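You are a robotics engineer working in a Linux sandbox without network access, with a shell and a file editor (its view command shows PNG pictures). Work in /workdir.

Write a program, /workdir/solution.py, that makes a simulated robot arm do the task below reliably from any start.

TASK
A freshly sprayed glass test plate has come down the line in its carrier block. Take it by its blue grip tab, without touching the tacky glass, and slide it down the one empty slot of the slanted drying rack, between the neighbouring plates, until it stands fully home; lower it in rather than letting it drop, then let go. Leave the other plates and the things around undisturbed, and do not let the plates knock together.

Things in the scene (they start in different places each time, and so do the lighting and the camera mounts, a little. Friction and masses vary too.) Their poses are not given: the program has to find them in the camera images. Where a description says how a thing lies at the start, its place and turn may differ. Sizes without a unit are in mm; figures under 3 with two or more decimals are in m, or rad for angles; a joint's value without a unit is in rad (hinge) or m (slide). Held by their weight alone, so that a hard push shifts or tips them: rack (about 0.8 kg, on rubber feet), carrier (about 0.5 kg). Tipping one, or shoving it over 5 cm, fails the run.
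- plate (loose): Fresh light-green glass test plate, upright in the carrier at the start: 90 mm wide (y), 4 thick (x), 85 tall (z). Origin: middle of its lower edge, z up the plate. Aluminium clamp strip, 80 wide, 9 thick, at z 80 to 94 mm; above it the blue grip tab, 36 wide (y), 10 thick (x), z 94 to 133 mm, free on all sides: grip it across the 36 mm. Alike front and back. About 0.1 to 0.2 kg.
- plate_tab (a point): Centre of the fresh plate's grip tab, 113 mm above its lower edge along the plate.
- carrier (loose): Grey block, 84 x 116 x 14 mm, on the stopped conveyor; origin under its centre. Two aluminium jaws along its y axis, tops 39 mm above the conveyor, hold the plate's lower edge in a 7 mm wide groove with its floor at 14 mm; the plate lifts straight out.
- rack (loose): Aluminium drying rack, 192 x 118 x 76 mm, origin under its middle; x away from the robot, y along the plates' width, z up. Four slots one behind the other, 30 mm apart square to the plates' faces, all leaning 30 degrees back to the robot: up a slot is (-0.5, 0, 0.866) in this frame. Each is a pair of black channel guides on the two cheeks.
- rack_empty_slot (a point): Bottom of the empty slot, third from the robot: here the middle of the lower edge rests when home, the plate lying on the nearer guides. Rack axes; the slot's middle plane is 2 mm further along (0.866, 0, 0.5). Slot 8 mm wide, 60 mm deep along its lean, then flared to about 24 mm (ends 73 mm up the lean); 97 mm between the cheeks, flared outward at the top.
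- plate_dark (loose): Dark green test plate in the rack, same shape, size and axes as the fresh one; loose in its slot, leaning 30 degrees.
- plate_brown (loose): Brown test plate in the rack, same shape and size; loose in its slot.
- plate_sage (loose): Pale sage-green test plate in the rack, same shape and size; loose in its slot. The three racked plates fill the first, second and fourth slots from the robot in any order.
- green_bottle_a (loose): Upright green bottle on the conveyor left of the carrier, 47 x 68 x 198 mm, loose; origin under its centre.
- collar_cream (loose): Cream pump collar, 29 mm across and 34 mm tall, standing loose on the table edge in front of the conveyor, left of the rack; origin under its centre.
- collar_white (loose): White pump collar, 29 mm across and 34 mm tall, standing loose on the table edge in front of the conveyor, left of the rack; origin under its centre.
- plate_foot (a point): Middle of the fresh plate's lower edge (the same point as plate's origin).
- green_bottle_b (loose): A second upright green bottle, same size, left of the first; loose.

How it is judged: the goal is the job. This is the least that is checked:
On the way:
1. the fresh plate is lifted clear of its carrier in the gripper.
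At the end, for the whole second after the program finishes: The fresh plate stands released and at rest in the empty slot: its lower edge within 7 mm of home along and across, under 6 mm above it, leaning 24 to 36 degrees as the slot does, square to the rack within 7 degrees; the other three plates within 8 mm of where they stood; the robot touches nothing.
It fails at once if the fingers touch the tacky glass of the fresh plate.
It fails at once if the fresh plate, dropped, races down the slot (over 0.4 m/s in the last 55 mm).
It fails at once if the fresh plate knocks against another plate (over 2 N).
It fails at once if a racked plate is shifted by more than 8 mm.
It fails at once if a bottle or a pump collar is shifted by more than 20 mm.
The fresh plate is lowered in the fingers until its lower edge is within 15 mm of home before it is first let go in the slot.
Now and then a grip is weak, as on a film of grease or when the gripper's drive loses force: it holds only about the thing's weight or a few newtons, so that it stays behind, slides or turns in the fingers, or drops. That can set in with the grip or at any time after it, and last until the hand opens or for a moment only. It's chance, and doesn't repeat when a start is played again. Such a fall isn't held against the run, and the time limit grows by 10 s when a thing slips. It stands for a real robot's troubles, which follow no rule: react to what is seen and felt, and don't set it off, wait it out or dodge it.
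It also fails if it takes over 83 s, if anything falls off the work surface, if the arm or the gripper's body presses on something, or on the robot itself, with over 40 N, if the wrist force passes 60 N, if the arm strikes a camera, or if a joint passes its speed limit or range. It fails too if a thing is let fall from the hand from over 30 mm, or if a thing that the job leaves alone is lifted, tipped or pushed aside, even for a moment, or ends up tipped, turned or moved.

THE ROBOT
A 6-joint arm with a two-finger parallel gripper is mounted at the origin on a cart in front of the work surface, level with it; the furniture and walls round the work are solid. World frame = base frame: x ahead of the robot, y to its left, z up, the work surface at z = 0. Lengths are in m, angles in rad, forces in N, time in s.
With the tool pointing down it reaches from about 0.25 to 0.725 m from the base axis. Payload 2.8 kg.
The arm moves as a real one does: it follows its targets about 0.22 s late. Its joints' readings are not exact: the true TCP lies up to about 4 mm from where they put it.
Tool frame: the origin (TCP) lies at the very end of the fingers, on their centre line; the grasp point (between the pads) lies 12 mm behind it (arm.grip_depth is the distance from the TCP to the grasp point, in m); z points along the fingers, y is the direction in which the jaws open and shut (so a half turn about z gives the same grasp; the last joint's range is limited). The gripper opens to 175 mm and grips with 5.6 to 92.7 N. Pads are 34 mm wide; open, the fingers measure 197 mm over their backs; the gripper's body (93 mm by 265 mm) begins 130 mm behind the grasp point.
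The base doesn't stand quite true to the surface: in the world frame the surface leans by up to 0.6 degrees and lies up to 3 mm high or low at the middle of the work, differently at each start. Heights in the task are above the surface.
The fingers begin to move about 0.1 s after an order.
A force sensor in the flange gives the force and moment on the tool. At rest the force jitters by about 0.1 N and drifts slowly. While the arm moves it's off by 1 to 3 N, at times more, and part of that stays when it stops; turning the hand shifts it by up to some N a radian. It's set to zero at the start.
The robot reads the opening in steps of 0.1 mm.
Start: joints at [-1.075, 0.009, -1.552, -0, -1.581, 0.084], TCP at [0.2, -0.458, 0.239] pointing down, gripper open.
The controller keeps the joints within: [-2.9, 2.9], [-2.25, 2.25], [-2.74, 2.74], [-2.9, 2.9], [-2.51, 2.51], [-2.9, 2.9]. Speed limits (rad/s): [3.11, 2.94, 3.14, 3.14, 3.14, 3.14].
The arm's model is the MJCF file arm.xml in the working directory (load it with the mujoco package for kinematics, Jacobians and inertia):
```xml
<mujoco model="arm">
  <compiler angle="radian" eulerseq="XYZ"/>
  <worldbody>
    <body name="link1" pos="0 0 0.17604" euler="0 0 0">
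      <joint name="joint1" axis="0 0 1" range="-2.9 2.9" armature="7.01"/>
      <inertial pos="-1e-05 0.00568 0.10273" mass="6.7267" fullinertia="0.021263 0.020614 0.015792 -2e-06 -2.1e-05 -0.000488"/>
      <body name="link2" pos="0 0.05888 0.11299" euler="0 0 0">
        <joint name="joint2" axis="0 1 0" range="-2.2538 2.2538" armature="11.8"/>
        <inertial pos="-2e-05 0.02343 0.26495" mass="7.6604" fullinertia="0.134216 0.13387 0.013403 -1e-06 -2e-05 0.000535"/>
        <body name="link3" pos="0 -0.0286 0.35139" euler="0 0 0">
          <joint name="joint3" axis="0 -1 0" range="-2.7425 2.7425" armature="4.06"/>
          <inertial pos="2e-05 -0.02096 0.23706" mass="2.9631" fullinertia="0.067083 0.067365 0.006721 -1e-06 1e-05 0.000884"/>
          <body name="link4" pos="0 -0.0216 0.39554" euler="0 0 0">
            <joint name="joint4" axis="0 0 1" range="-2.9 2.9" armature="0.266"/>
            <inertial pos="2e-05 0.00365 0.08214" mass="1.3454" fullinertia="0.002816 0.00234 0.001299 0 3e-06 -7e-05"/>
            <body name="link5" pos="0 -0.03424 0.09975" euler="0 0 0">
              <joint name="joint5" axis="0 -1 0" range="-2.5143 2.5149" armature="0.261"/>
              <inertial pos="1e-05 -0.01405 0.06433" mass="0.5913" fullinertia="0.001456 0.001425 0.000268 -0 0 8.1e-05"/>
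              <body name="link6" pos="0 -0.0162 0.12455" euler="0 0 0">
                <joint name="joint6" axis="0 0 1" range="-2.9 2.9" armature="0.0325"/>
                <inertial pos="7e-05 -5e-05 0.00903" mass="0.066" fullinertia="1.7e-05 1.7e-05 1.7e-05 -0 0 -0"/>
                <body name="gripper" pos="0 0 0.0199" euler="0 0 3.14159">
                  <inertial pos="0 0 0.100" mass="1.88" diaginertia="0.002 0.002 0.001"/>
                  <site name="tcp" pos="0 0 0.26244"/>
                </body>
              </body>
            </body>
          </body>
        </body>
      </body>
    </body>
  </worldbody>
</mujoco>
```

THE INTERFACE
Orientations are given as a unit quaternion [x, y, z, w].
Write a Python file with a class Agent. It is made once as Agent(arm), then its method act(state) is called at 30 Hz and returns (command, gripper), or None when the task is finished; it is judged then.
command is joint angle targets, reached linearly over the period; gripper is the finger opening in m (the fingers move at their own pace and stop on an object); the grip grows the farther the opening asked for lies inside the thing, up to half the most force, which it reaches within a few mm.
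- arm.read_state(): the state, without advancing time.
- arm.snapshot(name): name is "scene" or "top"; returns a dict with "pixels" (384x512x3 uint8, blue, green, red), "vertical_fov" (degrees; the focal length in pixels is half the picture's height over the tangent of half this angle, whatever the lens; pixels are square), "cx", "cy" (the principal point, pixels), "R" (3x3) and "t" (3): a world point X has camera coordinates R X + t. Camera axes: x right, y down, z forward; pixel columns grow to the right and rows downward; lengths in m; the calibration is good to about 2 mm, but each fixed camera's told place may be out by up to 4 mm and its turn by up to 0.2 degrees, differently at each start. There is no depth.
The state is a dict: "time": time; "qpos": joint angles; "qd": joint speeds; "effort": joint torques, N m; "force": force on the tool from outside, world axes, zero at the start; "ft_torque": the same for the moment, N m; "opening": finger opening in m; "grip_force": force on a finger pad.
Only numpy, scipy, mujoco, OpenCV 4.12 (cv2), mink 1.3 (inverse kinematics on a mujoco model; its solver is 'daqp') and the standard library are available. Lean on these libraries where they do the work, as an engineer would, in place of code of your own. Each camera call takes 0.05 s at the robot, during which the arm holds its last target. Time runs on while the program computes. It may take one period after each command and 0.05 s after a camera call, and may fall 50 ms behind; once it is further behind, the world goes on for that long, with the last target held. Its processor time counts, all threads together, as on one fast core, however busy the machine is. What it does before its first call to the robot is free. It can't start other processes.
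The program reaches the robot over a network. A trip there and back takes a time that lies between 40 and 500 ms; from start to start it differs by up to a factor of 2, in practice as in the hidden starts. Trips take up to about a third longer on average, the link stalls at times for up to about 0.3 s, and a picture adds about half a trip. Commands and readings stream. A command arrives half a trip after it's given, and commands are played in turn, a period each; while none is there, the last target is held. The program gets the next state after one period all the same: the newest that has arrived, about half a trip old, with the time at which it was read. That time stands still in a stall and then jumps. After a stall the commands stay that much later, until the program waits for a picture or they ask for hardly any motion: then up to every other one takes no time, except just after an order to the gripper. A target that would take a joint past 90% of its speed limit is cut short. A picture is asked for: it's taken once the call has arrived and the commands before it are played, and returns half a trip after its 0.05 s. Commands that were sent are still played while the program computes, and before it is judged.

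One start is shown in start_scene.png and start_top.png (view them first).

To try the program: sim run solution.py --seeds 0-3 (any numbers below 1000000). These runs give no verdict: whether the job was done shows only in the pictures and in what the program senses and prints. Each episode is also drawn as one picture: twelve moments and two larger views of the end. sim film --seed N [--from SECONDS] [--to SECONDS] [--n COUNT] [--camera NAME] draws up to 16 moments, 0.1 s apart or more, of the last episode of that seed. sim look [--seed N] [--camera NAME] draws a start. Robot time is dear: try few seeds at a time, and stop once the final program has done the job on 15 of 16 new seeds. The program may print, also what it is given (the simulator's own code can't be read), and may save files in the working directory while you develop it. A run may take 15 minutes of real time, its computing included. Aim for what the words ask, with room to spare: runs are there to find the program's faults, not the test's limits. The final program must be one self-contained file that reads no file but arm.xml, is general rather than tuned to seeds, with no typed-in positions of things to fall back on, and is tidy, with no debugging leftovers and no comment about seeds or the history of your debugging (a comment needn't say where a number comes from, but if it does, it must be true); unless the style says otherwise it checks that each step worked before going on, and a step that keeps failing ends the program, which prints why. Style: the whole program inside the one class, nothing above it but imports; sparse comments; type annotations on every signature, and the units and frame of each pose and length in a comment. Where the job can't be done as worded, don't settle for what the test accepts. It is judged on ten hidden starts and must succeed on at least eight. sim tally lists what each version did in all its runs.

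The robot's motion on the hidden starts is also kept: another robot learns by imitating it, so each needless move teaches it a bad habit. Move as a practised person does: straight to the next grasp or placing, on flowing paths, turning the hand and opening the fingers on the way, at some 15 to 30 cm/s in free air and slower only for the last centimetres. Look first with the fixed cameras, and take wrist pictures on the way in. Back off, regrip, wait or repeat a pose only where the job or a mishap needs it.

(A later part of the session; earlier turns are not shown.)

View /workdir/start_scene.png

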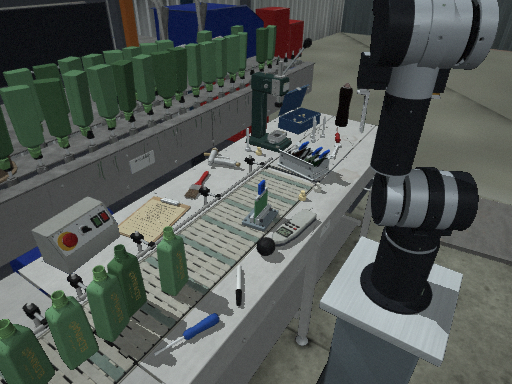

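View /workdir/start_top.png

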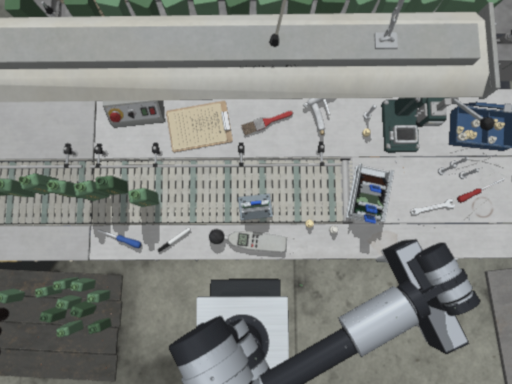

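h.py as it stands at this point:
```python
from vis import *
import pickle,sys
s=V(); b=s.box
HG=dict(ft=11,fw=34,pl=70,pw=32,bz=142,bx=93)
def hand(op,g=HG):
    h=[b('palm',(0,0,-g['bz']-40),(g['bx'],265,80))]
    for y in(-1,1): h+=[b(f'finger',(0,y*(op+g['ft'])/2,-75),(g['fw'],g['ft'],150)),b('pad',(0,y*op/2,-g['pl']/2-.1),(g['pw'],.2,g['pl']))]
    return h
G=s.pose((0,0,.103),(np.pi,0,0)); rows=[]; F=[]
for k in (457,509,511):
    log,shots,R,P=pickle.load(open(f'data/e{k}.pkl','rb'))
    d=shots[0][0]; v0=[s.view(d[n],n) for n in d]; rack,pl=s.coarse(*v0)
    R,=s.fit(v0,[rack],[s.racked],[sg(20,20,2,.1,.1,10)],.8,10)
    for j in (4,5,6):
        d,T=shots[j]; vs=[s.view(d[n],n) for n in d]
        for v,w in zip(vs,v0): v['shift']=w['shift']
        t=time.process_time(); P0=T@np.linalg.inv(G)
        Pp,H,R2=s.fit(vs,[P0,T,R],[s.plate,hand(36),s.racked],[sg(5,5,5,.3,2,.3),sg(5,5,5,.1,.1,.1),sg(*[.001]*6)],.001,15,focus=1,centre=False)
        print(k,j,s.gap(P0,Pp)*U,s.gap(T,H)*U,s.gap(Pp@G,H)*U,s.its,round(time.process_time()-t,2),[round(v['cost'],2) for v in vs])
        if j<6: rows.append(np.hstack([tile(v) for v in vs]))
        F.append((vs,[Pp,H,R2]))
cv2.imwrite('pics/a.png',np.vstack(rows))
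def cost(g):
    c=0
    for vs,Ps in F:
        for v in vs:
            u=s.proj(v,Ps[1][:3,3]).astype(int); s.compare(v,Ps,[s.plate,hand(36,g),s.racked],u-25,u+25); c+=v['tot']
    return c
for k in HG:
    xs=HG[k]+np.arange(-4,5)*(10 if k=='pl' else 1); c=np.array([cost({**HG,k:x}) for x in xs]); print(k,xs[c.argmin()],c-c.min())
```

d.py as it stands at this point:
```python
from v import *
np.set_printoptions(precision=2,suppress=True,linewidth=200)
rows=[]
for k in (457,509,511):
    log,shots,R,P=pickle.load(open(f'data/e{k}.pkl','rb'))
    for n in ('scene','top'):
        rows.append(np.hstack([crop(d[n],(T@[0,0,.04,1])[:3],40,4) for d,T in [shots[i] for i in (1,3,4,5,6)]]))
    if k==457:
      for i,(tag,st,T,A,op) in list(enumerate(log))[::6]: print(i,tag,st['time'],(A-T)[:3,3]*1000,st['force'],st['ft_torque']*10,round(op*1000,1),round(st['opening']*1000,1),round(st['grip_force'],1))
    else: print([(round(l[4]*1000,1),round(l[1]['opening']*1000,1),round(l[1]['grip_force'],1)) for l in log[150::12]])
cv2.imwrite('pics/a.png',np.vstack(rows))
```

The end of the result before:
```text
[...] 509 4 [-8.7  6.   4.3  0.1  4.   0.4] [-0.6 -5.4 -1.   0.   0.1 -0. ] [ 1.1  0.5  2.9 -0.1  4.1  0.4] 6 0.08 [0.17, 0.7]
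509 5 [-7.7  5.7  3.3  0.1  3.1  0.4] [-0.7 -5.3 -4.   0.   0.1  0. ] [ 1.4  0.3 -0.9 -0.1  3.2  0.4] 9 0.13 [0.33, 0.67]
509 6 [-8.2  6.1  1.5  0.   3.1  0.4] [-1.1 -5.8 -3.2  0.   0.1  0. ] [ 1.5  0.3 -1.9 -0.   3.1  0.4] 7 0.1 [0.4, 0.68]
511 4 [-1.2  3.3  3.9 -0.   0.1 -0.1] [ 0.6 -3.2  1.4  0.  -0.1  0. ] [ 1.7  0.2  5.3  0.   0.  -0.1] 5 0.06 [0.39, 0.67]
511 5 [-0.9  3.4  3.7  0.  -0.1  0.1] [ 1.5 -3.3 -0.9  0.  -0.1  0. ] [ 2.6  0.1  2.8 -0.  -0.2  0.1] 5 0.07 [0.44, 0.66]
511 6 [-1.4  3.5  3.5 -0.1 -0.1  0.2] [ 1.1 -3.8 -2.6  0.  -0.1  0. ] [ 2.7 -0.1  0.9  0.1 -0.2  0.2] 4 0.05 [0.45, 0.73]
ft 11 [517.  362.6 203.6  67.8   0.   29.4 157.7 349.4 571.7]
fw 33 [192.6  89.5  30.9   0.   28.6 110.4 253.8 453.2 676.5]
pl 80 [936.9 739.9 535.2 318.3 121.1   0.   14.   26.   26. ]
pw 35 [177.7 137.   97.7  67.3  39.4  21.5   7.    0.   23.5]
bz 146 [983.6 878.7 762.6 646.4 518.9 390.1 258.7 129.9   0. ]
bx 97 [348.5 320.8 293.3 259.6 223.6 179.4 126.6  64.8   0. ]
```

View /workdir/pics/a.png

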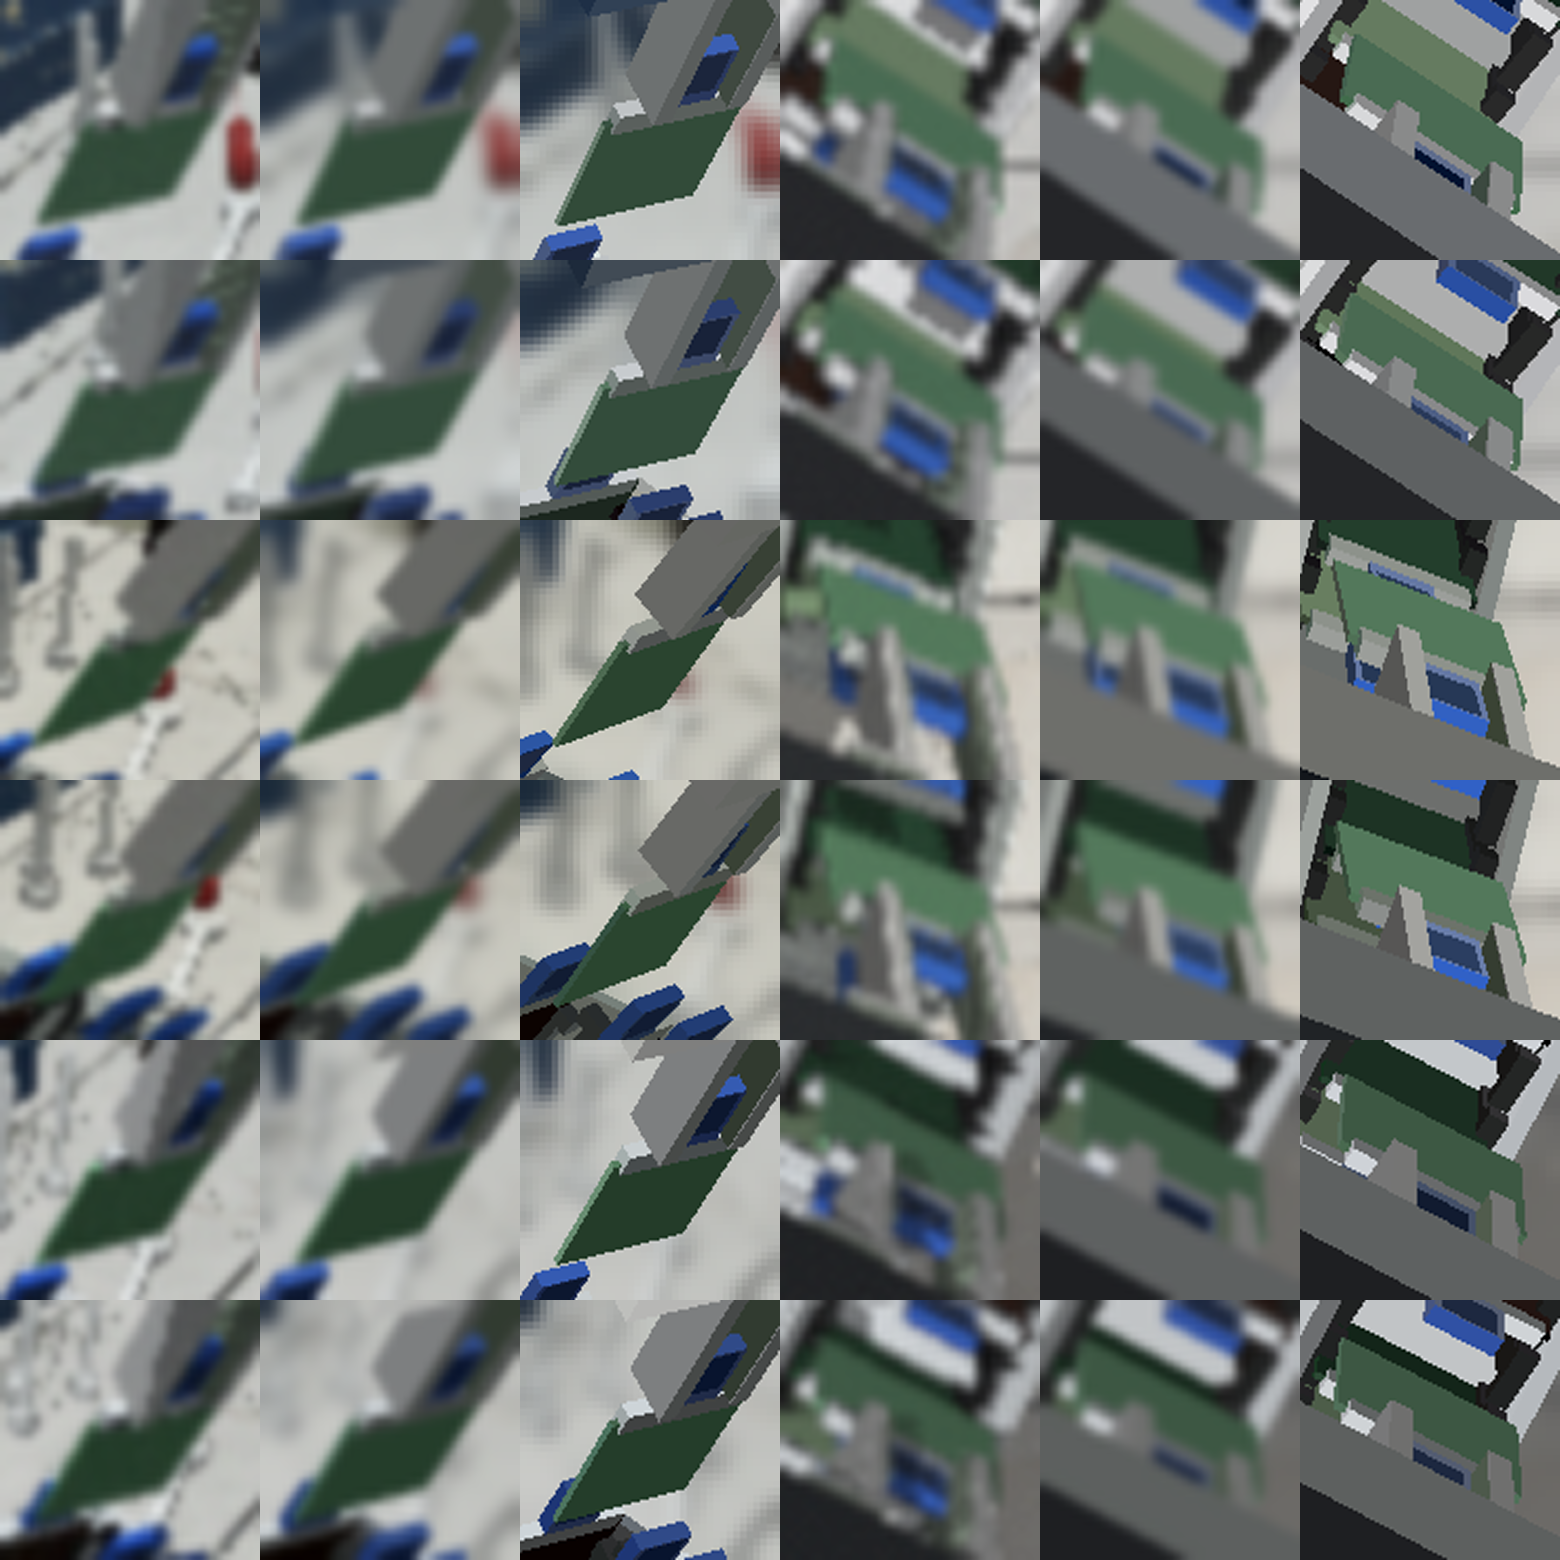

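```bash
cd /workdir; sed -i "s/HG=dict(.*/HG=dict(ft=11,fw=34,pl=84,pw=34,bz=162,bx=84)/; s/(10 if k=='pl' else 1)/(3 if k in('pl','bz','bx') else 1)/; s/g\['ft'\],150)/g['ft'],170)/; s/2,-75)/2,-85)/" h.py
cat >> h.py <<'E'
for k in (457,509,511):
    log,shots,R,P=pickle.load(open(f'data/e{k}.pkl','rb'))
    d=shots[0][0]; v0=[s.view(d[n],n) for n in d]; rack,pl=s.coarse(*v0)
    C,=s.fit(v0,[pl],[s.plate+s.carrier],[sg(20,20,2,.2,.2,10)],.8,10); print(s.gap(np.eye(4),C)*U,[v['shift'] for v in v0])
    for j in (1,2,3):
        d,T=shots[j]; vs=[s.view(d['scene'],'scene')]; vs[0]['shift']=v0[0]['shift']; P0=T@np.linalg.inv(G)
        Pp,H,R2=s.fit(vs,[P0,T,C],[s.plate,hand(70 if j==1 else 36),s.carrier],[sg(3,3,.3,.3,3,.3),sg(3,3,3,.1,.1,.1),sg(*[.001]*6)],.001,15,focus=1,centre=False)
        print(k,j,s.gap(P0,Pp)*U,s.gap(T,H)*U,s.gap(Pp@G,H)*U,s.its,[round(v['cost'],2) for v in vs])
E
OPENBLAS_NUM_THREADS=1 python h.py
```

```text
457 4 [-1.5  1.6  4.5  0.4  0.5 -0.1] [-1.3 -0.  -2.  -0.   0.1 -0. ] [-0.6  0.9  2.5 -0.4  0.5 -0.1] 5 0.08 [0.18, 0.54]
457 5 [-1.8  1.6  4.7  0.4  0.4  0.1] [-2.  -0.6 -4.1  0.   0.1 -0. ] [-1.   0.3  0.6 -0.4  0.5  0.1] 6 0.1 [0.24, 0.53]
457 6 [-2.7  1.2  4.8  0.2  0.8  0.3] [-2.4 -0.6 -9.1  0.   0.1 -0. ] [-1.3  0.2 -4.3 -0.2  1.   0.3] 10 0.16 [0.27, 0.52]
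509 4 [-8.9  5.9  4.4  0.1  4.5  0.4] [-0.3 -5.5 -0.2  0.   0.  -0. ] [ 0.8  0.2  3.9 -0.1  4.6  0.4] 6 0.08 [0.18, 0.58]
509 5 [-7.8  5.6  3.2  0.   3.5  0.4] [-0.3 -5.3 -2.7  0.   0.1 -0.1] [ 1.3  0.2  0.2 -0.   3.5  0.3] 6 0.09 [0.33, 0.52]
509 6 [-8.3  5.9  1.2  0.   3.4  0.4] [-0.6 -5.7 -0.4  0.   0.1 -0. ] [ 1.7  0.2  0.5 -0.   3.4  0.3] 7 0.11 [0.38, 0.53]
511 4 [-1.3  3.1  3.8  0.   0.2  0. ] [-0.3 -4.  -4.   0.   0.2 -0. ] [ 0.6 -1.  -0.1 -0.   0.4 -0. ] 6 0.09 [0.38, 0.46]
511 5 [-0.8  3.3  3.4  0.   0.   0.1] [ -0.9  -4.7 -10.4   0.    0.1  -0. ] [-0.2 -1.5 -7.  -0.   0.2  0.1] 13 0.19 [0.48, 0.49]
511 6 [-1.4  3.5  3.5 -0.1 -0.2  0.2] [ 0.4 -4.5 -4.3  0.   0.1 -0. ] [ 2.1 -0.9 -0.9  0.1 -0.1  0.2] 5 0.08 [0.42, 0.53]
ft 11 [535.1 345.7 172.7  43.3   0.   83.3 292.9 555.3 855.3]
fw 33 [179.1  70.2   9.6   0.   76.6 185.2 342.6 539.  770.7]
pl 78 [ 62.7  16.5   0.   24.7  79.  135.7 187.8 234.1 275.1]
pw 35 [137.  103.   73.7  52.4  26.4   0.   19.5  54.6 103.3]
bz 174 [8423.6 7162.3 5907.5 4839.9 3804.5 2715.1 1608.4  646.9    0. ]
bx 72 [   0.   988.1 2210.1 3497.9 4739.  6033.1 7323.2 8489.6 9463.5]
[ 457.3 -124.9   12.4   -0.     0.1  -19.4] [array([1.1, 0.6]), array([-0.7, -0.8])]
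457 1 [ 2.3 -0.4  0.   0.  -0.4 -0. ] [-1.1  0.5  0.9 -0.  -0.   0. ] [-2.7  0.   0.9 -0.  -0.4 -0. ] 3 [0.32]
457 2 [ 3.7 -3.4  0.1  0.1 -0.6  0. ] [-1.3  0.4  1.3  0.   0.   0. ] [-3.9 -3.3  1.4 -0.1 -0.6  0. ] 15 [0.34]
457 3 [ 3.6 -3.1  0.1  0.2  0.2 -0.1] [-1.5  0.6  1.6 -0.   0.   0. ] [-5.4 -2.9  1.7 -0.2  0.2 -0.1] 9 [0.12]
[509.1  68.2  12.2   0.1   0.2  18.3] [array([-0.2,  0.4]), array([-0.8,  1. ])]
509 1 [ 0.1  0.3 -0.  -0.   0.1  0.1] [ 1.9 -2.5  2.  -0.  -0.   0. ] [ 1.7 -2.2  2.  -0.   0.1  0.1] 7 [0.27]
509 2 [ 3.1  0.4  0.  -0.  -0.8  0. ] [ 1.5 -1.4  2.6 -0.   0.  -0. ] [-0.  -1.   2.6  0.  -0.8  0. ] 5 [0.28]
509 3 [ 2.9  0.2 -0.  -0.  -0.4  0.4] [ 1.9 -1.3  2.9 -0.  -0.  -0. ] [-0.2 -1.1  2.9  0.  -0.4  0.4] 15 [0.12]
[511.  -77.9   9.9   0.   -0.2 -16. ] [array([0. , 1.7]), array([-0.1, -0.3])]
511 1 [ 1.3 -0.8  0.  -0.   0.7  0.1] [ 1.4 -1.4  1.4  0.   0.  -0. ] [-1.2 -2.1  1.4  0.   0.7  0. ] 5 [0.31]
511 2 [ 3.7 -0.3  0.   0.  -1.   0.1] [ 0.6 -2.5  2.1  0.   0.   0. ] [-1.3 -2.9  2.1 -0.  -1.   0.1] 4 [0.32]
511 3 [ 2.8 -1.1  0.   0.  -0.   0.1] [ 0.8 -2.4  3.5  0.   0.   0. ] [-2.  -3.5  3.5 -0.  -0.   0.1] 4 [0.22]
```

```bash
cd /workdir; cat > solution.py <<'E'
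import itertools
from collections.abc import Callable, Generator, Sequence

import cv2
import mink
import mujoco
import numpy as np
from numpy.typing import ArrayLike
from scipy import sparse
from scipy.spatial.transform import Rotation


class Agent:
    """Moves the fresh plate from its carrier into the empty slot of the drying rack.

    Lengths are in m, angles in rad, forces in N and times in s unless a comment says
    otherwise. Poses are 4x4 matrices, in the world frame unless another is named.
    A shape is a list of boxes: (pose in the body's frame, half sizes, material).
    """

    DT = 1 / 30
    SPEED = 0.27  # m/s in free air
    OPEN, FIRM = 0.062, 0.032  # finger openings, m
    TAB = 0.118  # middle of the gripped part of the tab, m up the plate
    PITCH = 0.030 / np.cos(np.pi / 6)  # slot spacing, m along the rack's x
    HOVER, FLARE, MOUTH = 0.170, 0.073, 0.060  # m up the slot from home
    FLANGE = 0.262  # m from the force sensor to the TCP
    SUB = 3  # rays per pixel side
    MIX = np.array([[1, -1, 0], [0, -1, 1], [0.2, 0.2, 0.2]], np.float32)  # BGR to hue and tone
    CORNERS = np.array(list(itertools.product((-1, 1), repeat=3)))

    def __init__(self, arm: object) -> None:
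        cv2.setNumThreads(1)
        self.arm = arm
        model = mujoco.MjModel.from_xml_path("arm.xml")
        self.ik, self.fk = mink.Configuration(model), mink.Configuration(model)
        self.task = mink.FrameTask("tcp", "site", 1.0, 0.3)
        self.plate_shape = self.plate_boxes("fresh", np.eye(4))
        self.rack_shape = self.rack_boxes()
        # mm, from the middle of the groove's floor
        self.carrier_shape = [self.box("block", (0, 0, -7), (84, 116, 14))] + [
            self.box("jaw", (x, 0, 12.5), (15, 97, 25)) for x in (-11, 11)]
        # TCP in the plate's frame, set off in x to pass midway between the neighbouring tabs
        self.grasp = self.pose((-0.003, 0, 0.105), (np.pi, 0, 0))
        self.shifts = {"top": np.zeros(2), "scene": np.zeros(2)}  # camera errors at the rack, px
        self.steps = self.job()

    def act(self, state: dict) -> tuple[np.ndarray, float] | None:
        self.state = state
        self.fk.update(state["qpos"])
        self.tcp = self.fk.get_transform_frame_to_world("tcp", "site").as_matrix()
        try:
            next(self.steps)
        except StopIteration:
            return None
        except RuntimeError as why:
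            print(f"Stopped: {why}")
            return None
        self.task.set_target(mink.SE3.from_matrix(self.target))
        for _ in range(3):
            self.ik.integrate_inplace(mink.solve_ik(self.ik, [self.task], 1.0, "daqp", 1e-8), 1.0)
        return self.ik.q.copy(), self.opening

    # ---- The job ----

    def job(self) -> Generator:
        self.ik.update(self.state["qpos"])
        self.target, self.opening = self.tcp, self.OPEN
        self.survey()
        yield from self.pick(self.carrier)
        up = self.pose((0, 0, 0.15)) @ self.target
        ok = yield from self.move([up, self.above(self.slot, self.HOVER) @ self.grasp], 0.55, self.lost)
        if not ok:
            raise RuntimeError("lost")
        held = yield from self.look_at_held(np.linalg.inv(self.grasp))
        turn = self.gap(np.linalg.inv(self.grasp), held)[4]
        if abs(turn) > 0.04:
            if abs(turn) < 0.3:
                yield from self.move([self.above(self.slot, self.HOVER) @ np.linalg.inv(held)])
            held = yield from self.look_at_held(held)
            if abs(self.gap(self.slot, self.target @ held)[4]) > 0.04:
                raise RuntimeError("turned")
        yield from self.lower(held)
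        yield from self.release()

    def pick(self, plate: np.ndarray) -> Generator:
        """Grips the tab of the plate standing at the given pose; returns whether it is held."""
        self.opening = self.OPEN
        yield from self.move([self.above(plate, 0.085) @ self.grasp, plate @ self.grasp], 0.5)
        yield from self.settle(0.012)
        self.opening = self.FIRM
        return (yield from self.wait(lambda: self.state["grip_force"] > 30, 1.6))

    def lost(self) -> bool:
        return self.state["opening"] < self.FIRM + 0.001

    def lower(self, held: np.ndarray) -> Generator:
        """Slides the plate (held: its pose in the tool frame) down until it bears on the rack."""
        to_tool = np.linalg.inv(held)
        start = self.gap(self.slot, self.target @ held)
        height, speed, aside = start[2], 0.0, np.zeros(2)  # lower edge in the slot's frame
        zero, width = self.wrench(), self.state["opening"]
        wanted, load = np.zeros(2), np.zeros(6)
        while height > -0.008:
            now = self.gap(self.slot, self.tcp @ held)
            if now[2] > self.FLARE + 0.005:
                zero += 0.15 * (self.wrench() - zero)
            load += 0.5 * (self.wrench() - zero - load)
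            lever = self.FLANGE + held[2, 3]
            push = np.array([-load[4], load[3]]) / lever
            self.trace(height, now, load, push)
            if load[2] > 4:
                break
            touching = abs(push) > 0.4
            wanted[touching] = (now[:2] + np.clip(0.0004 * push, -0.001, 0.001))[touching]
            aside += np.clip(wanted - aside, -0.0003, 0.0003)
            limit = np.interp(height, [0.004, 0.016, self.FLARE, self.FLARE + 0.04], [0.007, 0.045, 0.04, 0.15])
            speed = min(limit, speed + 0.5 * self.DT)
            height -= speed * self.DT
            if height < 0.007:
                self.opening = width + 0.0001
            rest = start * (1 - self.ease((start[2] - height) / (start[2] - self.FLARE - 0.02)))
            self.target = self.slot @ self.pose((*(aside + rest[:2]), height), rest[3:]) @ to_tool
            yield

    def release(self) -> Generator:
        self.opening = self.OPEN
        if not (yield from self.wait(lambda: self.state["opening"] > 0.040, 2.0)):
            raise RuntimeError("the fingers do not open")
        yield from self.move([self.pose(0.10 * self.slot[:3, 2]) @ self.target])
        yield from self.settle(0.01)

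    def wrench(self) -> np.ndarray:
        """Force (N) and moment (N m) at the flange, in the slot's axes."""
        return (np.array([self.state["force"], self.state["ft_torque"]]) @ self.slot[:3, :3]).ravel()

    # ---- Motion ----

    def move(self, goals: Sequence[np.ndarray], overlap: float = 0.0,
             abort: Callable[[], bool] | None = None) -> Generator:
        """Leads the TCP through poses, each leg starting `overlap` s before the last one ends."""
        start, legs, end = self.target, [], overlap
        for a, b in zip([start, *goals], goals):
            shift = b[:3, 3] - a[:3, 3]
            turn = self.gap(a, b)[3:]
            cruise = max(np.linalg.norm(shift) / self.SPEED, np.linalg.norm(turn) / 0.9, 0.5)
            profile = np.convolve(np.ones(round(cruise / self.DT)), np.hanning(17))
            times = end - overlap + self.DT * np.arange(len(profile))
            legs.append((shift, turn, times, np.cumsum(profile) / profile.sum()))
            end = times[-1]
        for t in np.arange(self.DT, end + self.DT / 2, self.DT):
            self.target = start
            for shift, turn, times, progress in legs:
                part = np.interp(t, times, progress)
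                self.target = self.pose(shift * part) @ self.target @ self.pose(turn=turn * part)
            yield
            if abort and abort():
                return False
        return True

    def wait(self, done: Callable[[], bool], timeout: float) -> Generator:
        for _ in range(round(timeout / self.DT)):
            yield
            if done():
                return True
        return False

    def settle(self, within: float) -> Generator:
        """Waits until the TCP is within the given distance (m) of its target."""
        if not (yield from self.wait(
                lambda: np.linalg.norm(self.gap(self.tcp, self.target)[:3]) < within, 3.0)):
            raise RuntimeError("the arm does not reach its target")

    # ---- Finding things ----

    def survey(self) -> None:
        """Finds the rack (at the empty slot's home) and the carrier (at the plate's foot)."""
        top, scene = self.look("top"), self.look("scene")
        rack, carrier = self.rough_poses(top, scene)
        self.carrier_views = [dict(top), dict(scene)]
        on_surface = [self.spread(20, 20, 1, 0.15, 0.15, 10)]
        found = []
        for views, pose, shape in (([top, scene], rack, self.rack_shape),
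                                   (self.carrier_views, carrier, self.plate_shape + self.carrier_shape)):
            for view in views:
                self.centre_on_tabs(view, pose, shape)
            found += self.fit(views, [pose], [shape], on_surface, 0.7)
        self.rack, self.carrier = found
        self.shifts = {"top": top["shift"], "scene": scene["shift"]}
        # The plate's way in: through the middle of the mouth, leaning 1 degree more than the slot
        mouth = self.rack @ self.pose(turn=(0, -np.pi / 6, 0)) @ self.pose((0.002, 0, self.MOUTH))
        self.slot = self.above(mouth @ self.pose(turn=(0, -np.radians(1), 0)), -self.MOUTH)

    def rough_poses(self, top: dict, scene: dict) -> tuple[np.ndarray, np.ndarray] | None:
        """Poses of the rack and the fresh plate from the blue tabs that both cameras see."""
        _, labels, stats, centres = cv2.connectedComponentsWithStats(top["blue"], connectivity=4)
        near_blue = cv2.dilate(scene["blue"], np.ones((9, 9), np.uint8))
        blobs = np.flatnonzero((stats[:, 4] > 10) & (stats[:, 4] < 200))
        racked, upright = (self.at_height(top, centres, z) for z in (0.110, 0.135))
        rows = [(abs(np.linalg.norm(racked[c] - racked[a]) - 3 * self.PITCH)
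                 + np.linalg.norm(racked[b] - (2 * racked[a] + racked[c]) / 3), a, b, c)
                for a, b, c in itertools.permutations(blobs, 3)]
        if not rows or min(rows)[0] > 0.02:
            return None
        _, a, b, c = min(rows)
        others = [i for i in blobs if i not in (a, b, c) and self.sample(scene, near_blue, upright[i])
                  and self.sample(scene, scene["green"], upright[i] - (0, 0, 0.065))]
        if not others:
            return None
        fresh = min(others, key=lambda i: np.linalg.norm(upright[i]))
        row = racked[c] - racked[a]
        tab = self.pose((racked[a] + 2 * racked[c]) / 3, (0, 0, np.arctan2(row[1], row[0])))
        points = self.at_height(top, np.argwhere(labels == fresh)[:, ::-1], 0.135)[:, :2]
        width = np.linalg.eigh(np.cov(points.T))[1][:, 1]
        return (tab @ self.pose((0.062, 0, -0.101)),
                self.pose((*upright[fresh, :2], 0.014), (0, 0, np.arctan(-width[0] / width[1]))))

    def centre_on_tabs(self, view: dict, pose: np.ndarray, shape: list) -> None:
        tabs = self.project(view, [(pose @ at)[:3, 3] for at, _, kind in shape if kind == "tab"])
        blue = np.argwhere(view["blue"])[:, ::-1]
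        near = np.linalg.norm(blue[:, None] - tabs, axis=2).min(1) < 11
        if near.any():
            view["shift"] = view["shift"] + blue[near].mean(0) - tabs.mean(0)

    def look_at_held(self, held: np.ndarray) -> Generator:
        """Measures the plate's pose in the tool frame against the rack, so camera errors cancel."""
        yield from self.settle(0.003)
        views = [self.look("top"), self.look("scene")]
        guesses = [self.swung(self.above(self.target @ held, -slide), turn)
                   for turn in sorted(np.radians(np.arange(-30, 36, 3)), key=abs)
                   for slide in (0, 0.006, -0.006, 0.012, 0.018)]
        scores = [self.green_share(views[1], g) - 0.0005 * i for i, g in enumerate(guesses)]
        plate = self.fit(views, [guesses[np.argmax(scores)], self.target, self.rack],
                         [self.plate_shape, self.hand_boxes(), self.rack_shape],
                         [self.spread(8, 5, 8, 0.2, 3, 0.2), self.spread(4, 4, 2, 0.1, 0.1, 0.1),
                          self.spread(*[0.001] * 6)], 0.001)[0]
        self.note(views, plate)
        return np.linalg.solve(self.target, plate)

    def green_share(self, view: dict, plate: np.ndarray) -> float:
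        """Share of the glass that looks green if the plate is at the given pose."""
        grid = np.mgrid[0:1, -0.042:0.042:12j, 0.003:0.077:12j].reshape(3, -1).T
        return self.sample(view, view["green"], grid @ plate[:3, :3].T + plate[:3, 3]).mean()

    # ---- Cameras ----

    def look(self, name: str) -> dict:
        shot = self.arm.snapshot(name)
        pixels = shot["pixels"].astype(np.float32)
        if name == "scene":  # sharper than the top camera
            pixels = self.soften(pixels)
        b, g, r = cv2.split(pixels)
        focal = len(pixels) / 2 / np.tan(np.radians(shot["vertical_fov"]) / 2)
        lens = np.array([[focal, 0, shot["cx"]], [0, focal, shot["cy"]], [0, 0, 1]])
        return {"pixels": pixels, "matrix": lens @ shot["R"], "eye": -shot["R"].T @ shot["t"],
                "shift": self.shifts[name],
                "blue": (b - np.maximum(g, r) > np.maximum(28, 0.28 * b)).astype(np.uint8),
                "green": (g - np.maximum(b, r) > np.maximum(7, 0.1 * g)).astype(np.uint8)}

    def project(self, view: dict, points: ArrayLike) -> np.ndarray:
        """World points (m) to pixels."""
        seen = (np.asarray(points) - view["eye"]) @ view["matrix"].T
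        return seen[..., :2] / seen[..., 2:] + view["shift"]

    def sample(self, view: dict, mask: np.ndarray, points: np.ndarray) -> np.ndarray:
        u, v = self.project(view, points).round().astype(int).T
        return mask[np.clip(v, 0, mask.shape[0] - 1), np.clip(u, 0, mask.shape[1] - 1)]

    def rays(self, view: dict, pixels: np.ndarray) -> np.ndarray:
        """World directions, of unit depth, through pixels."""
        back = np.linalg.inv(view["matrix"])
        return (pixels - view["shift"]) @ back[:, :2].T + back[:, 2]

    def at_height(self, view: dict, pixels: np.ndarray, z: float) -> np.ndarray:
        """World points (m) at height z that the pixels show."""
        rays = self.rays(view, pixels)
        return view["eye"] + rays * (z - view["eye"][2]) / rays[..., 2:]

    # ---- Fitting shapes to pictures ----

    def fit(self, views: list[dict], guesses: list[np.ndarray], shapes: list[list],
            spreads: list[np.ndarray], shift_spread: float) -> list[np.ndarray]:
        """Refines the bodies' poses, and the views' shifts (px), around the first body."""
        poses, n = list(guesses), 6 * len(guesses)
        prior = np.concatenate([*spreads, [shift_spread] * 2 * len(views)]) ** -2.0
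        for _ in range(12):
            normal = np.diag(prior)
            pull = -prior * np.concatenate([*map(self.gap, guesses, poses), *(v["shift"] for v in views)])
            outline = np.concatenate([self.corners(poses[0] @ at, half) for at, half, _ in shapes[0]])
            for i, view in enumerate(views):
                seen = self.project(view, outline).astype(int)
                low = np.maximum(seen.min(0) - 4, 0)
                high = np.minimum(seen.max(0) + 6, view["blue"].shape[::-1])
                jacobian, residual = self.compare(view, poses, shapes, low, high)
                own = np.r_[:n, n + 2 * i, n + 2 * i + 1]
                normal[np.ix_(own, own)] += jacobian.T @ jacobian
                pull[own] += jacobian.T @ residual
            step = 1.2 * np.linalg.solve(normal, pull)
            poses = [p @ self.pose(*d) for p, d in zip(poses, step[:n].reshape(-1, 2, 3))]
            for view, d in zip(views, step[n:].reshape(-1, 2)):
                view["shift"] = view["shift"] + d
            if step @ normal @ step < 0.1:
                break
        return poses

    def compare(self, view: dict, poses: list[np.ndarray], shapes: list[list],
                low: np.ndarray, high: np.ndarray) -> tuple[np.ndarray, np.ndarray]:
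        """Weighted Jacobian and residual of picture minus drawing, in the window low..high (px)."""
        sub, (w, h) = self.SUB, high - low
        boxes = [(pose @ at, half) for pose, shape in zip(poses, shapes) for at, half, _ in shape]
        kinds, kind = np.unique([box[2] for shape in shapes for box in shape], return_inverse=True)
        tone_of = np.r_[0, (1 + 3 * kind[:, None] + np.arange(3)).ravel()]
        body_of = np.r_[0, np.repeat(np.arange(len(shapes)), [3 * len(s) for s in shapes])]
        face, depth, rays = self.draw(view, boxes, low, high)
        cell = (np.arange(h * sub) // sub * w)[:, None] + np.arange(w * sub) // sub
        tones = 1 + 3 * len(kinds)
        counts = np.bincount((cell * tones + tone_of[face]).ravel(), minlength=h * w * tones)
        cover = self.soften(counts.reshape(h, w, tones)) / sub ** 2

        # The background is filled in from around the shapes; the faces' colours are solved for.
        seen = view["pixels"][low[1]:high[1], low[0]:high[0]] @ self.MIX.T
        clear = cover[..., :1] ** 30 + 1e-9
        back = cv2.GaussianBlur(seen * clear, (0, 0), 1.3) / cv2.GaussianBlur(clear, (0, 0), 1.3)[..., None]
        front = (seen - cover[..., :1] * back).reshape(-1, 3)
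        cover = cover.reshape(-1, tones)[:, 1:]
        alike = np.kron(np.eye(len(kinds)), 0.3 * (np.eye(3) - 1 / 3)) + 1e-3 * np.eye(tones - 1)
        weight = np.ones((h * w, 1), np.float32)
        for _ in range(3):
            weighted = (cover * weight).T
            solver = np.linalg.inv(weighted @ cover + alike).astype(np.float32)
            colours = solver @ (weighted @ front)
            residual = front - cover @ colours
            weight = 1 / (1 + (residual ** 2).sum(1, keepdims=True) / 100)

        # Each edge in the drawing moves with the body on its nearer side.
        paint = np.where(face[..., None] > 0, colours[tone_of[face] - 1], back.reshape(-1, 3)[cell])
        unknowns, frames = 6 * len(poses) + 2, np.array(poses)
        jacobian = np.zeros((h * w, 3 * unknowns))
        for axis, (dy, dx) in enumerate(((0, 1), (1, 0))):
            y, x = np.nonzero(face[dy:, dx:] != face[:h * sub - dy, :w * sub - dx])
            edges = np.arange(len(y))
            second = depth[y + dy, x + dx] < depth[y, x]
            near = (y + dy * second, x + dx * second)
            ray, far, body = rays[near], depth[near][:, None], body_of[face[near]]
            slope = (view["matrix"][axis] - np.outer(ray @ view["matrix"][axis], view["matrix"][2])) / far
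            lever = view["eye"] + ray * far - frames[body, :3, 3]
            twist = np.stack([slope, np.cross(lever, slope)], 1) @ frames[body, :3, :3]
            flow = np.zeros((len(y), unknowns))
            flow[edges[:, None], 6 * body[:, None] + np.arange(6)] = twist.reshape(-1, 6)
            flow[:, axis - 2] = 1
            contrast = (paint[y, x] - paint[y + dy, x + dx]) / (2 * sub)
            change = (contrast[:, :, None] * flow[:, None]).reshape(-1, 3 * unknowns)
            for cells in (cell[y, x], cell[y + dy, x + dx]):
                jacobian += sparse.coo_array((np.ones(len(y)), (cells, edges)), (h * w, len(y))).tocsr() @ change
        jacobian = self.soften(jacobian.reshape(h, w, -1)).reshape(h * w, -1)
        jacobian -= cover @ (solver @ (weighted @ jacobian))
        scale = np.sqrt(weight) / 25
        return (jacobian * scale).reshape(-1, unknowns), (residual * scale).ravel()

    def draw(self, view: dict, boxes: list, low: np.ndarray,
             high: np.ndarray) -> tuple[np.ndarray, np.ndarray, np.ndarray]:
        """Casts rays at boxes: the face hit (1 + 3 * box + axis, or 0), its depth (m), the ray."""
        w, h = (high - low) * self.SUB
        grid = np.stack(np.meshgrid(np.arange(w), np.arange(h)), -1)
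        rays = self.rays(view, low + (grid + 0.5) / self.SUB - 0.5)
        face, depth = np.zeros((h, w), int), np.full((h, w), np.inf)
        for i, (at, half) in enumerate(boxes):
            seen = (self.project(view, self.corners(at, half)) - low + 0.5) * self.SUB
            (x0, y0), (x1, y1) = np.maximum([seen.min(0), seen.max(0) + 1], 0).astype(int)
            part = np.s_[y0:y1, x0:x1]
            inverse = 1 / (np.tensordot(at[:3, :3], rays[part], (0, 2)) + 1e-12)
            middle = ((at[:3, 3] - view["eye"]) @ at[:3, :3])[:, None, None] * inverse
            reach = half[:, None, None] * abs(inverse)
            entries = middle - reach
            entry = entries.max(0)
            hit = (entry < (middle + reach).min(0)) & (entry < depth[part])
            depth[part][hit] = entry[hit]
            face[part][hit] = 1 + 3 * i + entries[:, hit].argmax(0)
        return face, depth, rays

    def soften(self, image: np.ndarray) -> np.ndarray:
        return cv2.GaussianBlur(image.astype(np.float32), (5, 5), 0.7, borderType=cv2.BORDER_REPLICATE)

    # ---- Shapes, in mm; sizes that the task does not give were measured in pictures ----

    def box(self, kind: str, centre: ArrayLike, size: ArrayLike, frame: np.ndarray = np.eye(4)) -> tuple:
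        return frame @ self.pose(np.divide(centre, 1000)), np.divide(size, 2000), kind

    def plate_boxes(self, glass: str, frame: np.ndarray) -> list:
        """In the plate's frame, which lies at `frame` in the body's."""
        return [self.box(glass, (0, 0, 42.5), (4, 90, 85), frame),
                self.box("strip", (0, 0, 87), (9, 80, 14), frame),
                self.box("tab", (0, 0, 113.5), (10, 36, 39), frame),
                self.box("ribs", (0, 0, 117), (10.2, 29, 29), frame)]

    def rack_boxes(self) -> list:
        """Rack axes, from the empty slot's home; racked plates tip 2 degrees about the mouth."""
        boxes = [self.box("base", (-32, 0, -4), (192, 118, 10))]
        boxes += [self.box(f"cheek{y}", (-32, y, 27.25), (174, 9.5, 72.5)) for y in (-53.25, 53.25)]
        for k in (-2, -1, 0, 1):
            slot = self.pose((k * self.PITCH, 0, 0), (0, -np.pi / 6, 0))
            for side in (-1, 1):
                boxes += [self.box("guide", (0, 44 * side, 25), (16, 9, 50), slot),
                          self.box("guide", (0, 43 * side, 56), (31, 11, 12), slot)]
            if k:
                tipped = slot @ self.pose((0, 0, self.MOUTH), (0, -np.radians(2), 0))
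                boxes += self.plate_boxes(f"glass{k}", self.above(tipped, -self.MOUTH))
        return boxes

    def hand_boxes(self) -> list:
        """In the tool frame."""
        half = 500 * self.state["opening"]
        boxes = [self.box("palm", (0, 0, -200), (60, 265, 80))]
        for side in (-1, 1):
            boxes += [self.box("finger", (0, side * (half + 5.5), -80), (33, 11, 160)),
                      self.box("pad", (0, side * half, -39.1), (32.8, 0.2, 78))]
        return boxes

    # ---- Geometry ----

    def pose(self, place: ArrayLike = (0, 0, 0), turn: ArrayLike = (0, 0, 0)) -> np.ndarray:
        """From a position (m) and a rotation vector (rad)."""
        pose = np.eye(4)
        pose[:3, :3], pose[:3, 3] = Rotation.from_rotvec(turn).as_matrix(), place
        return pose

    def gap(self, a: np.ndarray, b: np.ndarray) -> np.ndarray:
        """Position (m) and rotation vector (rad) of pose b in the frame of pose a."""
        relative = np.linalg.solve(a, b)
        return np.r_[relative[:3, 3], Rotation.from_matrix(relative[:3, :3]).as_rotvec()]

    def above(self, pose: np.ndarray, height: float) -> np.ndarray:
        """The pose moved by height (m) along its own z."""
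        return pose @ self.pose((0, 0, height))

    def swung(self, plate: np.ndarray, angle: float) -> np.ndarray:
        """The plate's pose turned by angle (rad) about the jaws' axis through its tab."""
        return self.above(plate @ self.pose((0, 0, self.TAB), (0, angle, 0)), -self.TAB)

    def corners(self, pose: np.ndarray, half: np.ndarray) -> np.ndarray:
        return self.CORNERS * half @ pose[:3, :3].T + pose[:3, 3]

    def spread(self, *values: float) -> np.ndarray:
        """A pose's uncertainty in its own frame, from mm and degrees to m and rad."""
        return np.r_[np.divide(values[:3], 1000), np.radians(values[3:])]
E
cat > devtail.py <<'E'

import pickle
np.set_printoptions(precision=1,suppress=True,linewidth=200)
U=np.r_[[1000]*3,[57.3]*3]
Base=Agent
class Agent(Base):
    def __init__(s,arm):
        Base.__init__(s,arm); s.log=[]; s.shots=[]; s.tr=[]
    def look(s,n):
        v=Base.look(s,n); s.shots.append((n,s.state['time'],s.target,s.state['opening'],{**v,'pixels':v['pixels'].astype(np.float16)})); return v
    def trace(s,*a): s.tr.append([np.copy(x) for x in a]+[s.state['grip_force'],s.state['time']])
    def note(s,views,plate): print('t %.1f held'%s.state['time'],s.gap(s.target@np.linalg.inv(s.grasp),plate)*U,'green %.2f'%s.green_share(views[-1],plate))
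    def act(s,st):
        r=Base.act(s,st); s.log.append((st,s.tcp,s.target,s.opening))
        if r is None:
            vs=[s.look('top'),s.look('scene')]
            P,R,_=Base.fit(s,vs,[s.slot,s.rack,s.target],[s.plate_shape,s.rack_shape,s.hand_boxes()],[s.spread(1,3,5,.2,2,.2),s.spread(*[.001]*6),s.spread(*[.001]*6)],.001)
            R,_,_=Base.fit(s,vs,[s.rack,P,s.target],[s.rack_shape,s.plate_shape,s.hand_boxes()],[s.spread(3,3,.01,.01,.01,2),s.spread(*[.001]*6),s.spread(*[.001]*6)],.001)
            key='%d_%d'%(s.carrier[0,3]*1000,s.carrier[1,3]*1000)
            g=np.array([l[0]['grip_force'] for l in s.log]); 
            print(key,'end plate',s.gap(s.slot,P)*U,'rack moved',s.gap(s.rack,R)*U,'shift',s.shifts['top'],s.shifts['scene'])
            i=np.flatnonzero(g>1); print('grip',' '.join('%d'%x for x in g[i[0]:i[-1]:6]) if len(i) else '')
            pickle.dump((s.log,s.shots,s.tr,s.rack,s.carrier,s.slot),open(f'/workdir/data/r{key}.pkl','wb'))
        return r
E
cat > go.sh <<'E'
cd /workdir; cat solution.py devtail.py $2 > dev.py; sim run dev.py --seeds $1 | sed 's/(forces smoothed.*limit)//' | grep -v 'printed:'
E
bash go.sh 0-3
```

```text
seed 0: stopped at 7.79 s: the program stopped with an error, or used up its computing time (7.79 s, 0.21 s of it while the program computed)
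  peaks : {'wrist_N': 3.71, 'joint_speed': 0.22}
    Traceback (most recent call last):
      File "/workdir/dev.py", line 459, in act
        r=Base.act(s,st); s.log.append((st,s.tcp,s.target,s.opening))
      File "/workdir/dev.py", line 53, in act
        next(self.steps)
        ~~~~^^^^^^^^^^^^
      File "/workdir/dev.py", line 83, in job
        yield from self.lower(held)
      File "/workdir/dev.py", line 122, in lower
        rest = start * (1 - self.ease((start[2] - height) / (start[2] - self.FLARE - 0.02)))
                            ^^^^^^^^^
    AttributeError: 'Agent' object has no attribute 'ease'
    t 6.8 held [-2.5  0.1 -3.1  0.   1.3 -0. ] green 0.83
seed 1: stopped at 9.52 s: the program stopped with an error, or used up its computing time (9.52 s, 0.17 s of it while the program computed)
  peaks : {'wrist_N': 4.31, 'joint_speed': 0.27}
    Traceback (most recent call last):
      File "/workdir/dev.py", line 459, in act
        r=Base.act(s,st); s.log.append((st,s.tcp,s.target,s.opening))
      File "/workdir/dev.py", line 53, in act
        next(self.steps)
        ~~~~^^^^^^^^^^^^
      File "/workdir/dev.py", line 83, in job
        yield from self.lower(held)
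      File "/workdir/dev.py", line 122, in lower
        rest = start * (1 - self.ease((start[2] - height) / (start[2] - self.FLARE - 0.02)))
                            ^^^^^^^^^
    AttributeError: 'Agent' object has no attribute 'ease'
    t 8.4 held [-5.7  4.7  4.2 -0.   1.7  0.1] green 0.83
seed 2: stopped at 8.53 s: the program stopped with an error, or used up its computing time (8.53 s, 0.15 s of it while the program computed)
  peaks : {'wrist_N': 4.26, 'joint_speed': 0.27}
    Traceback (most recent call last):
      File "/workdir/dev.py", line 459, in act
        r=Base.act(s,st); s.log.append((st,s.tcp,s.target,s.opening))
      File "/workdir/dev.py", line 53, in act
        next(self.steps)
        ~~~~^^^^^^^^^^^^
      File "/workdir/dev.py", line 83, in job
        yield from self.lower(held)
      File "/workdir/dev.py", line 122, in lower
        rest = start * (1 - self.ease((start[2] - height) / (start[2] - self.FLARE - 0.02)))
                            ^^^^^^^^^
    AttributeError: 'Agent' object has no attribute 'ease'
    t 7.5 held [-2.9 -0.5 -9.3 -0.   0.3 -0. ] green 0.90
seed 3: stopped at 8.47 s: the program stopped with an error, or used up its computing time (8.47 s, 0.18 s of it while the program computed)
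  peaks : {'wrist_N': 4.25, 'joint_speed': 0.28}
    Traceback (most recent call last):
      File "/workdir/dev.py", line 459, in act
        r=Base.act(s,st); s.log.append((st,s.tcp,s.target,s.opening))
      File "/workdir/dev.py", line 53, in act
        next(self.steps)
        ~~~~^^^^^^^^^^^^
      File "/workdir/dev.py", line 83, in job
        yield from self.lower(held)
      File "/workdir/dev.py", line 122, in lower
        rest = start * (1 - self.ease((start[2] - height) / (start[2] - self.FLARE - 0.02)))
                            ^^^^^^^^^
    AttributeError: 'Agent' object has no attribute 'ease'
    t 7.2 held [1.6 0.8 0.4 0.  0.8 0. ] green 0.85
seed 0 drawn, picture: /workdir/pics/film_15_0.png
seed 1 drawn, picture: /workdir/pics/film_15_1.png
seed 2 drawn, picture: /workdir/pics/film_15_2.png
seed 3 drawn, picture: /workdir/pics/film_15_3.png
4 run
```

```bash
cd /workdir; python - <<'E'
t=open('solution.py').read()
t=t.replace("start * (1 - self.ease((start[2] - height) / (start[2] - self.FLARE - 0.02)))","start * np.interp(height, [self.FLARE + 0.04, start[2]], [0, 1])")
open('solution.py','w').write(t)
E
cat > t1.py <<'E'
from solution import *
import pickle
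np.set_printoptions(precision=1,suppress=True,linewidth=200); U=np.r_[[1000]*3,[57.3]*3]
class Arm:
    def snapshot(s,n): return s.d[n]
class A(Agent):
    def settle(s,w): yield
    def note(s,views,plate): print('held',s.gap(s.target@np.linalg.inv(s.grasp),plate)*U,'green %.2f'%s.green_share(views[-1],plate)); ims.append(views[-1])
    def fit(s,v,g,*a):
        if len(g)>1: print('guess',s.gap(s.target@np.linalg.inv(s.grasp),g[0])*U,round(s.green_share(v[-1],g[0]),2),end=' ')
        return Agent.fit(s,v,g,*a)
ims=[]
for k in (457,509,511):
    log,shots,R,P=pickle.load(open(f'data/e{k}.pkl','rb'))
    arm=Arm(); s=A(arm); arm.d=shots[0][0]; s.survey(); print(s.gap(R,s.rack)*U,s.gap(P,s.carrier)*U,s.shifts)
    s.grasp=s.pose((0,0,.103),(np.pi,0,0)); arm.d,s.target=shots[4]; s.state={'opening':.036}
    list(s.look_at_held(np.linalg.inv(s.grasp)))
cv2.imwrite('pics/a.png',cv2.resize(np.hstack([np.vstack([v['pixels'][80:170,280:370],np.dstack([v['green'][80:170,280:370]*255]*3)]) for v in ims]).astype(np.uint8),None,fx=4,fy=4,interpolation=0))
E
python t1.py
```

View /workdir/pics/a.png

```text
[-0.9  0.9  0.9  0.   0.  -0. ] [-1.1  0.8  1.2  0.  -0.   0. ] {'top': array([-0.2, -1.1]), 'scene': array([1.2, 1. ])}
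guess [ 0.  0. -0. -0.  0.  0.] 0.95 held [-4.1 -0.5 -0.3  0.   1.7 -0. ] green 0.85
[-2.7  1.7  0.6 -0.  -0.   0. ] [-0.7  2.6  1.5 -0.1 -0.1  0. ] {'top': array([0. , 0.5]), 'scene': array([-0.3,  0.7])}
guess [-6.2  0.  -5.8 -0.   3.   0. ] 0.95 held [-12.6   6.8   4.7  -0.    4.7   0.1] green 0.88
[-2.   1.6  3.2 -0.   0.  -0. ] [-2.3  2.   3.1 -0.   0.1  0.1] {'top': array([ 0.6, -0.5]), 'scene': array([0.1, 2.6])}
guess [ 6.2  0.  -5.8  0.  -3.  -0. ] 0.98 held [-4.9 -0.2 -6.6 -0.   0.6 -0. ] green 0.93
```

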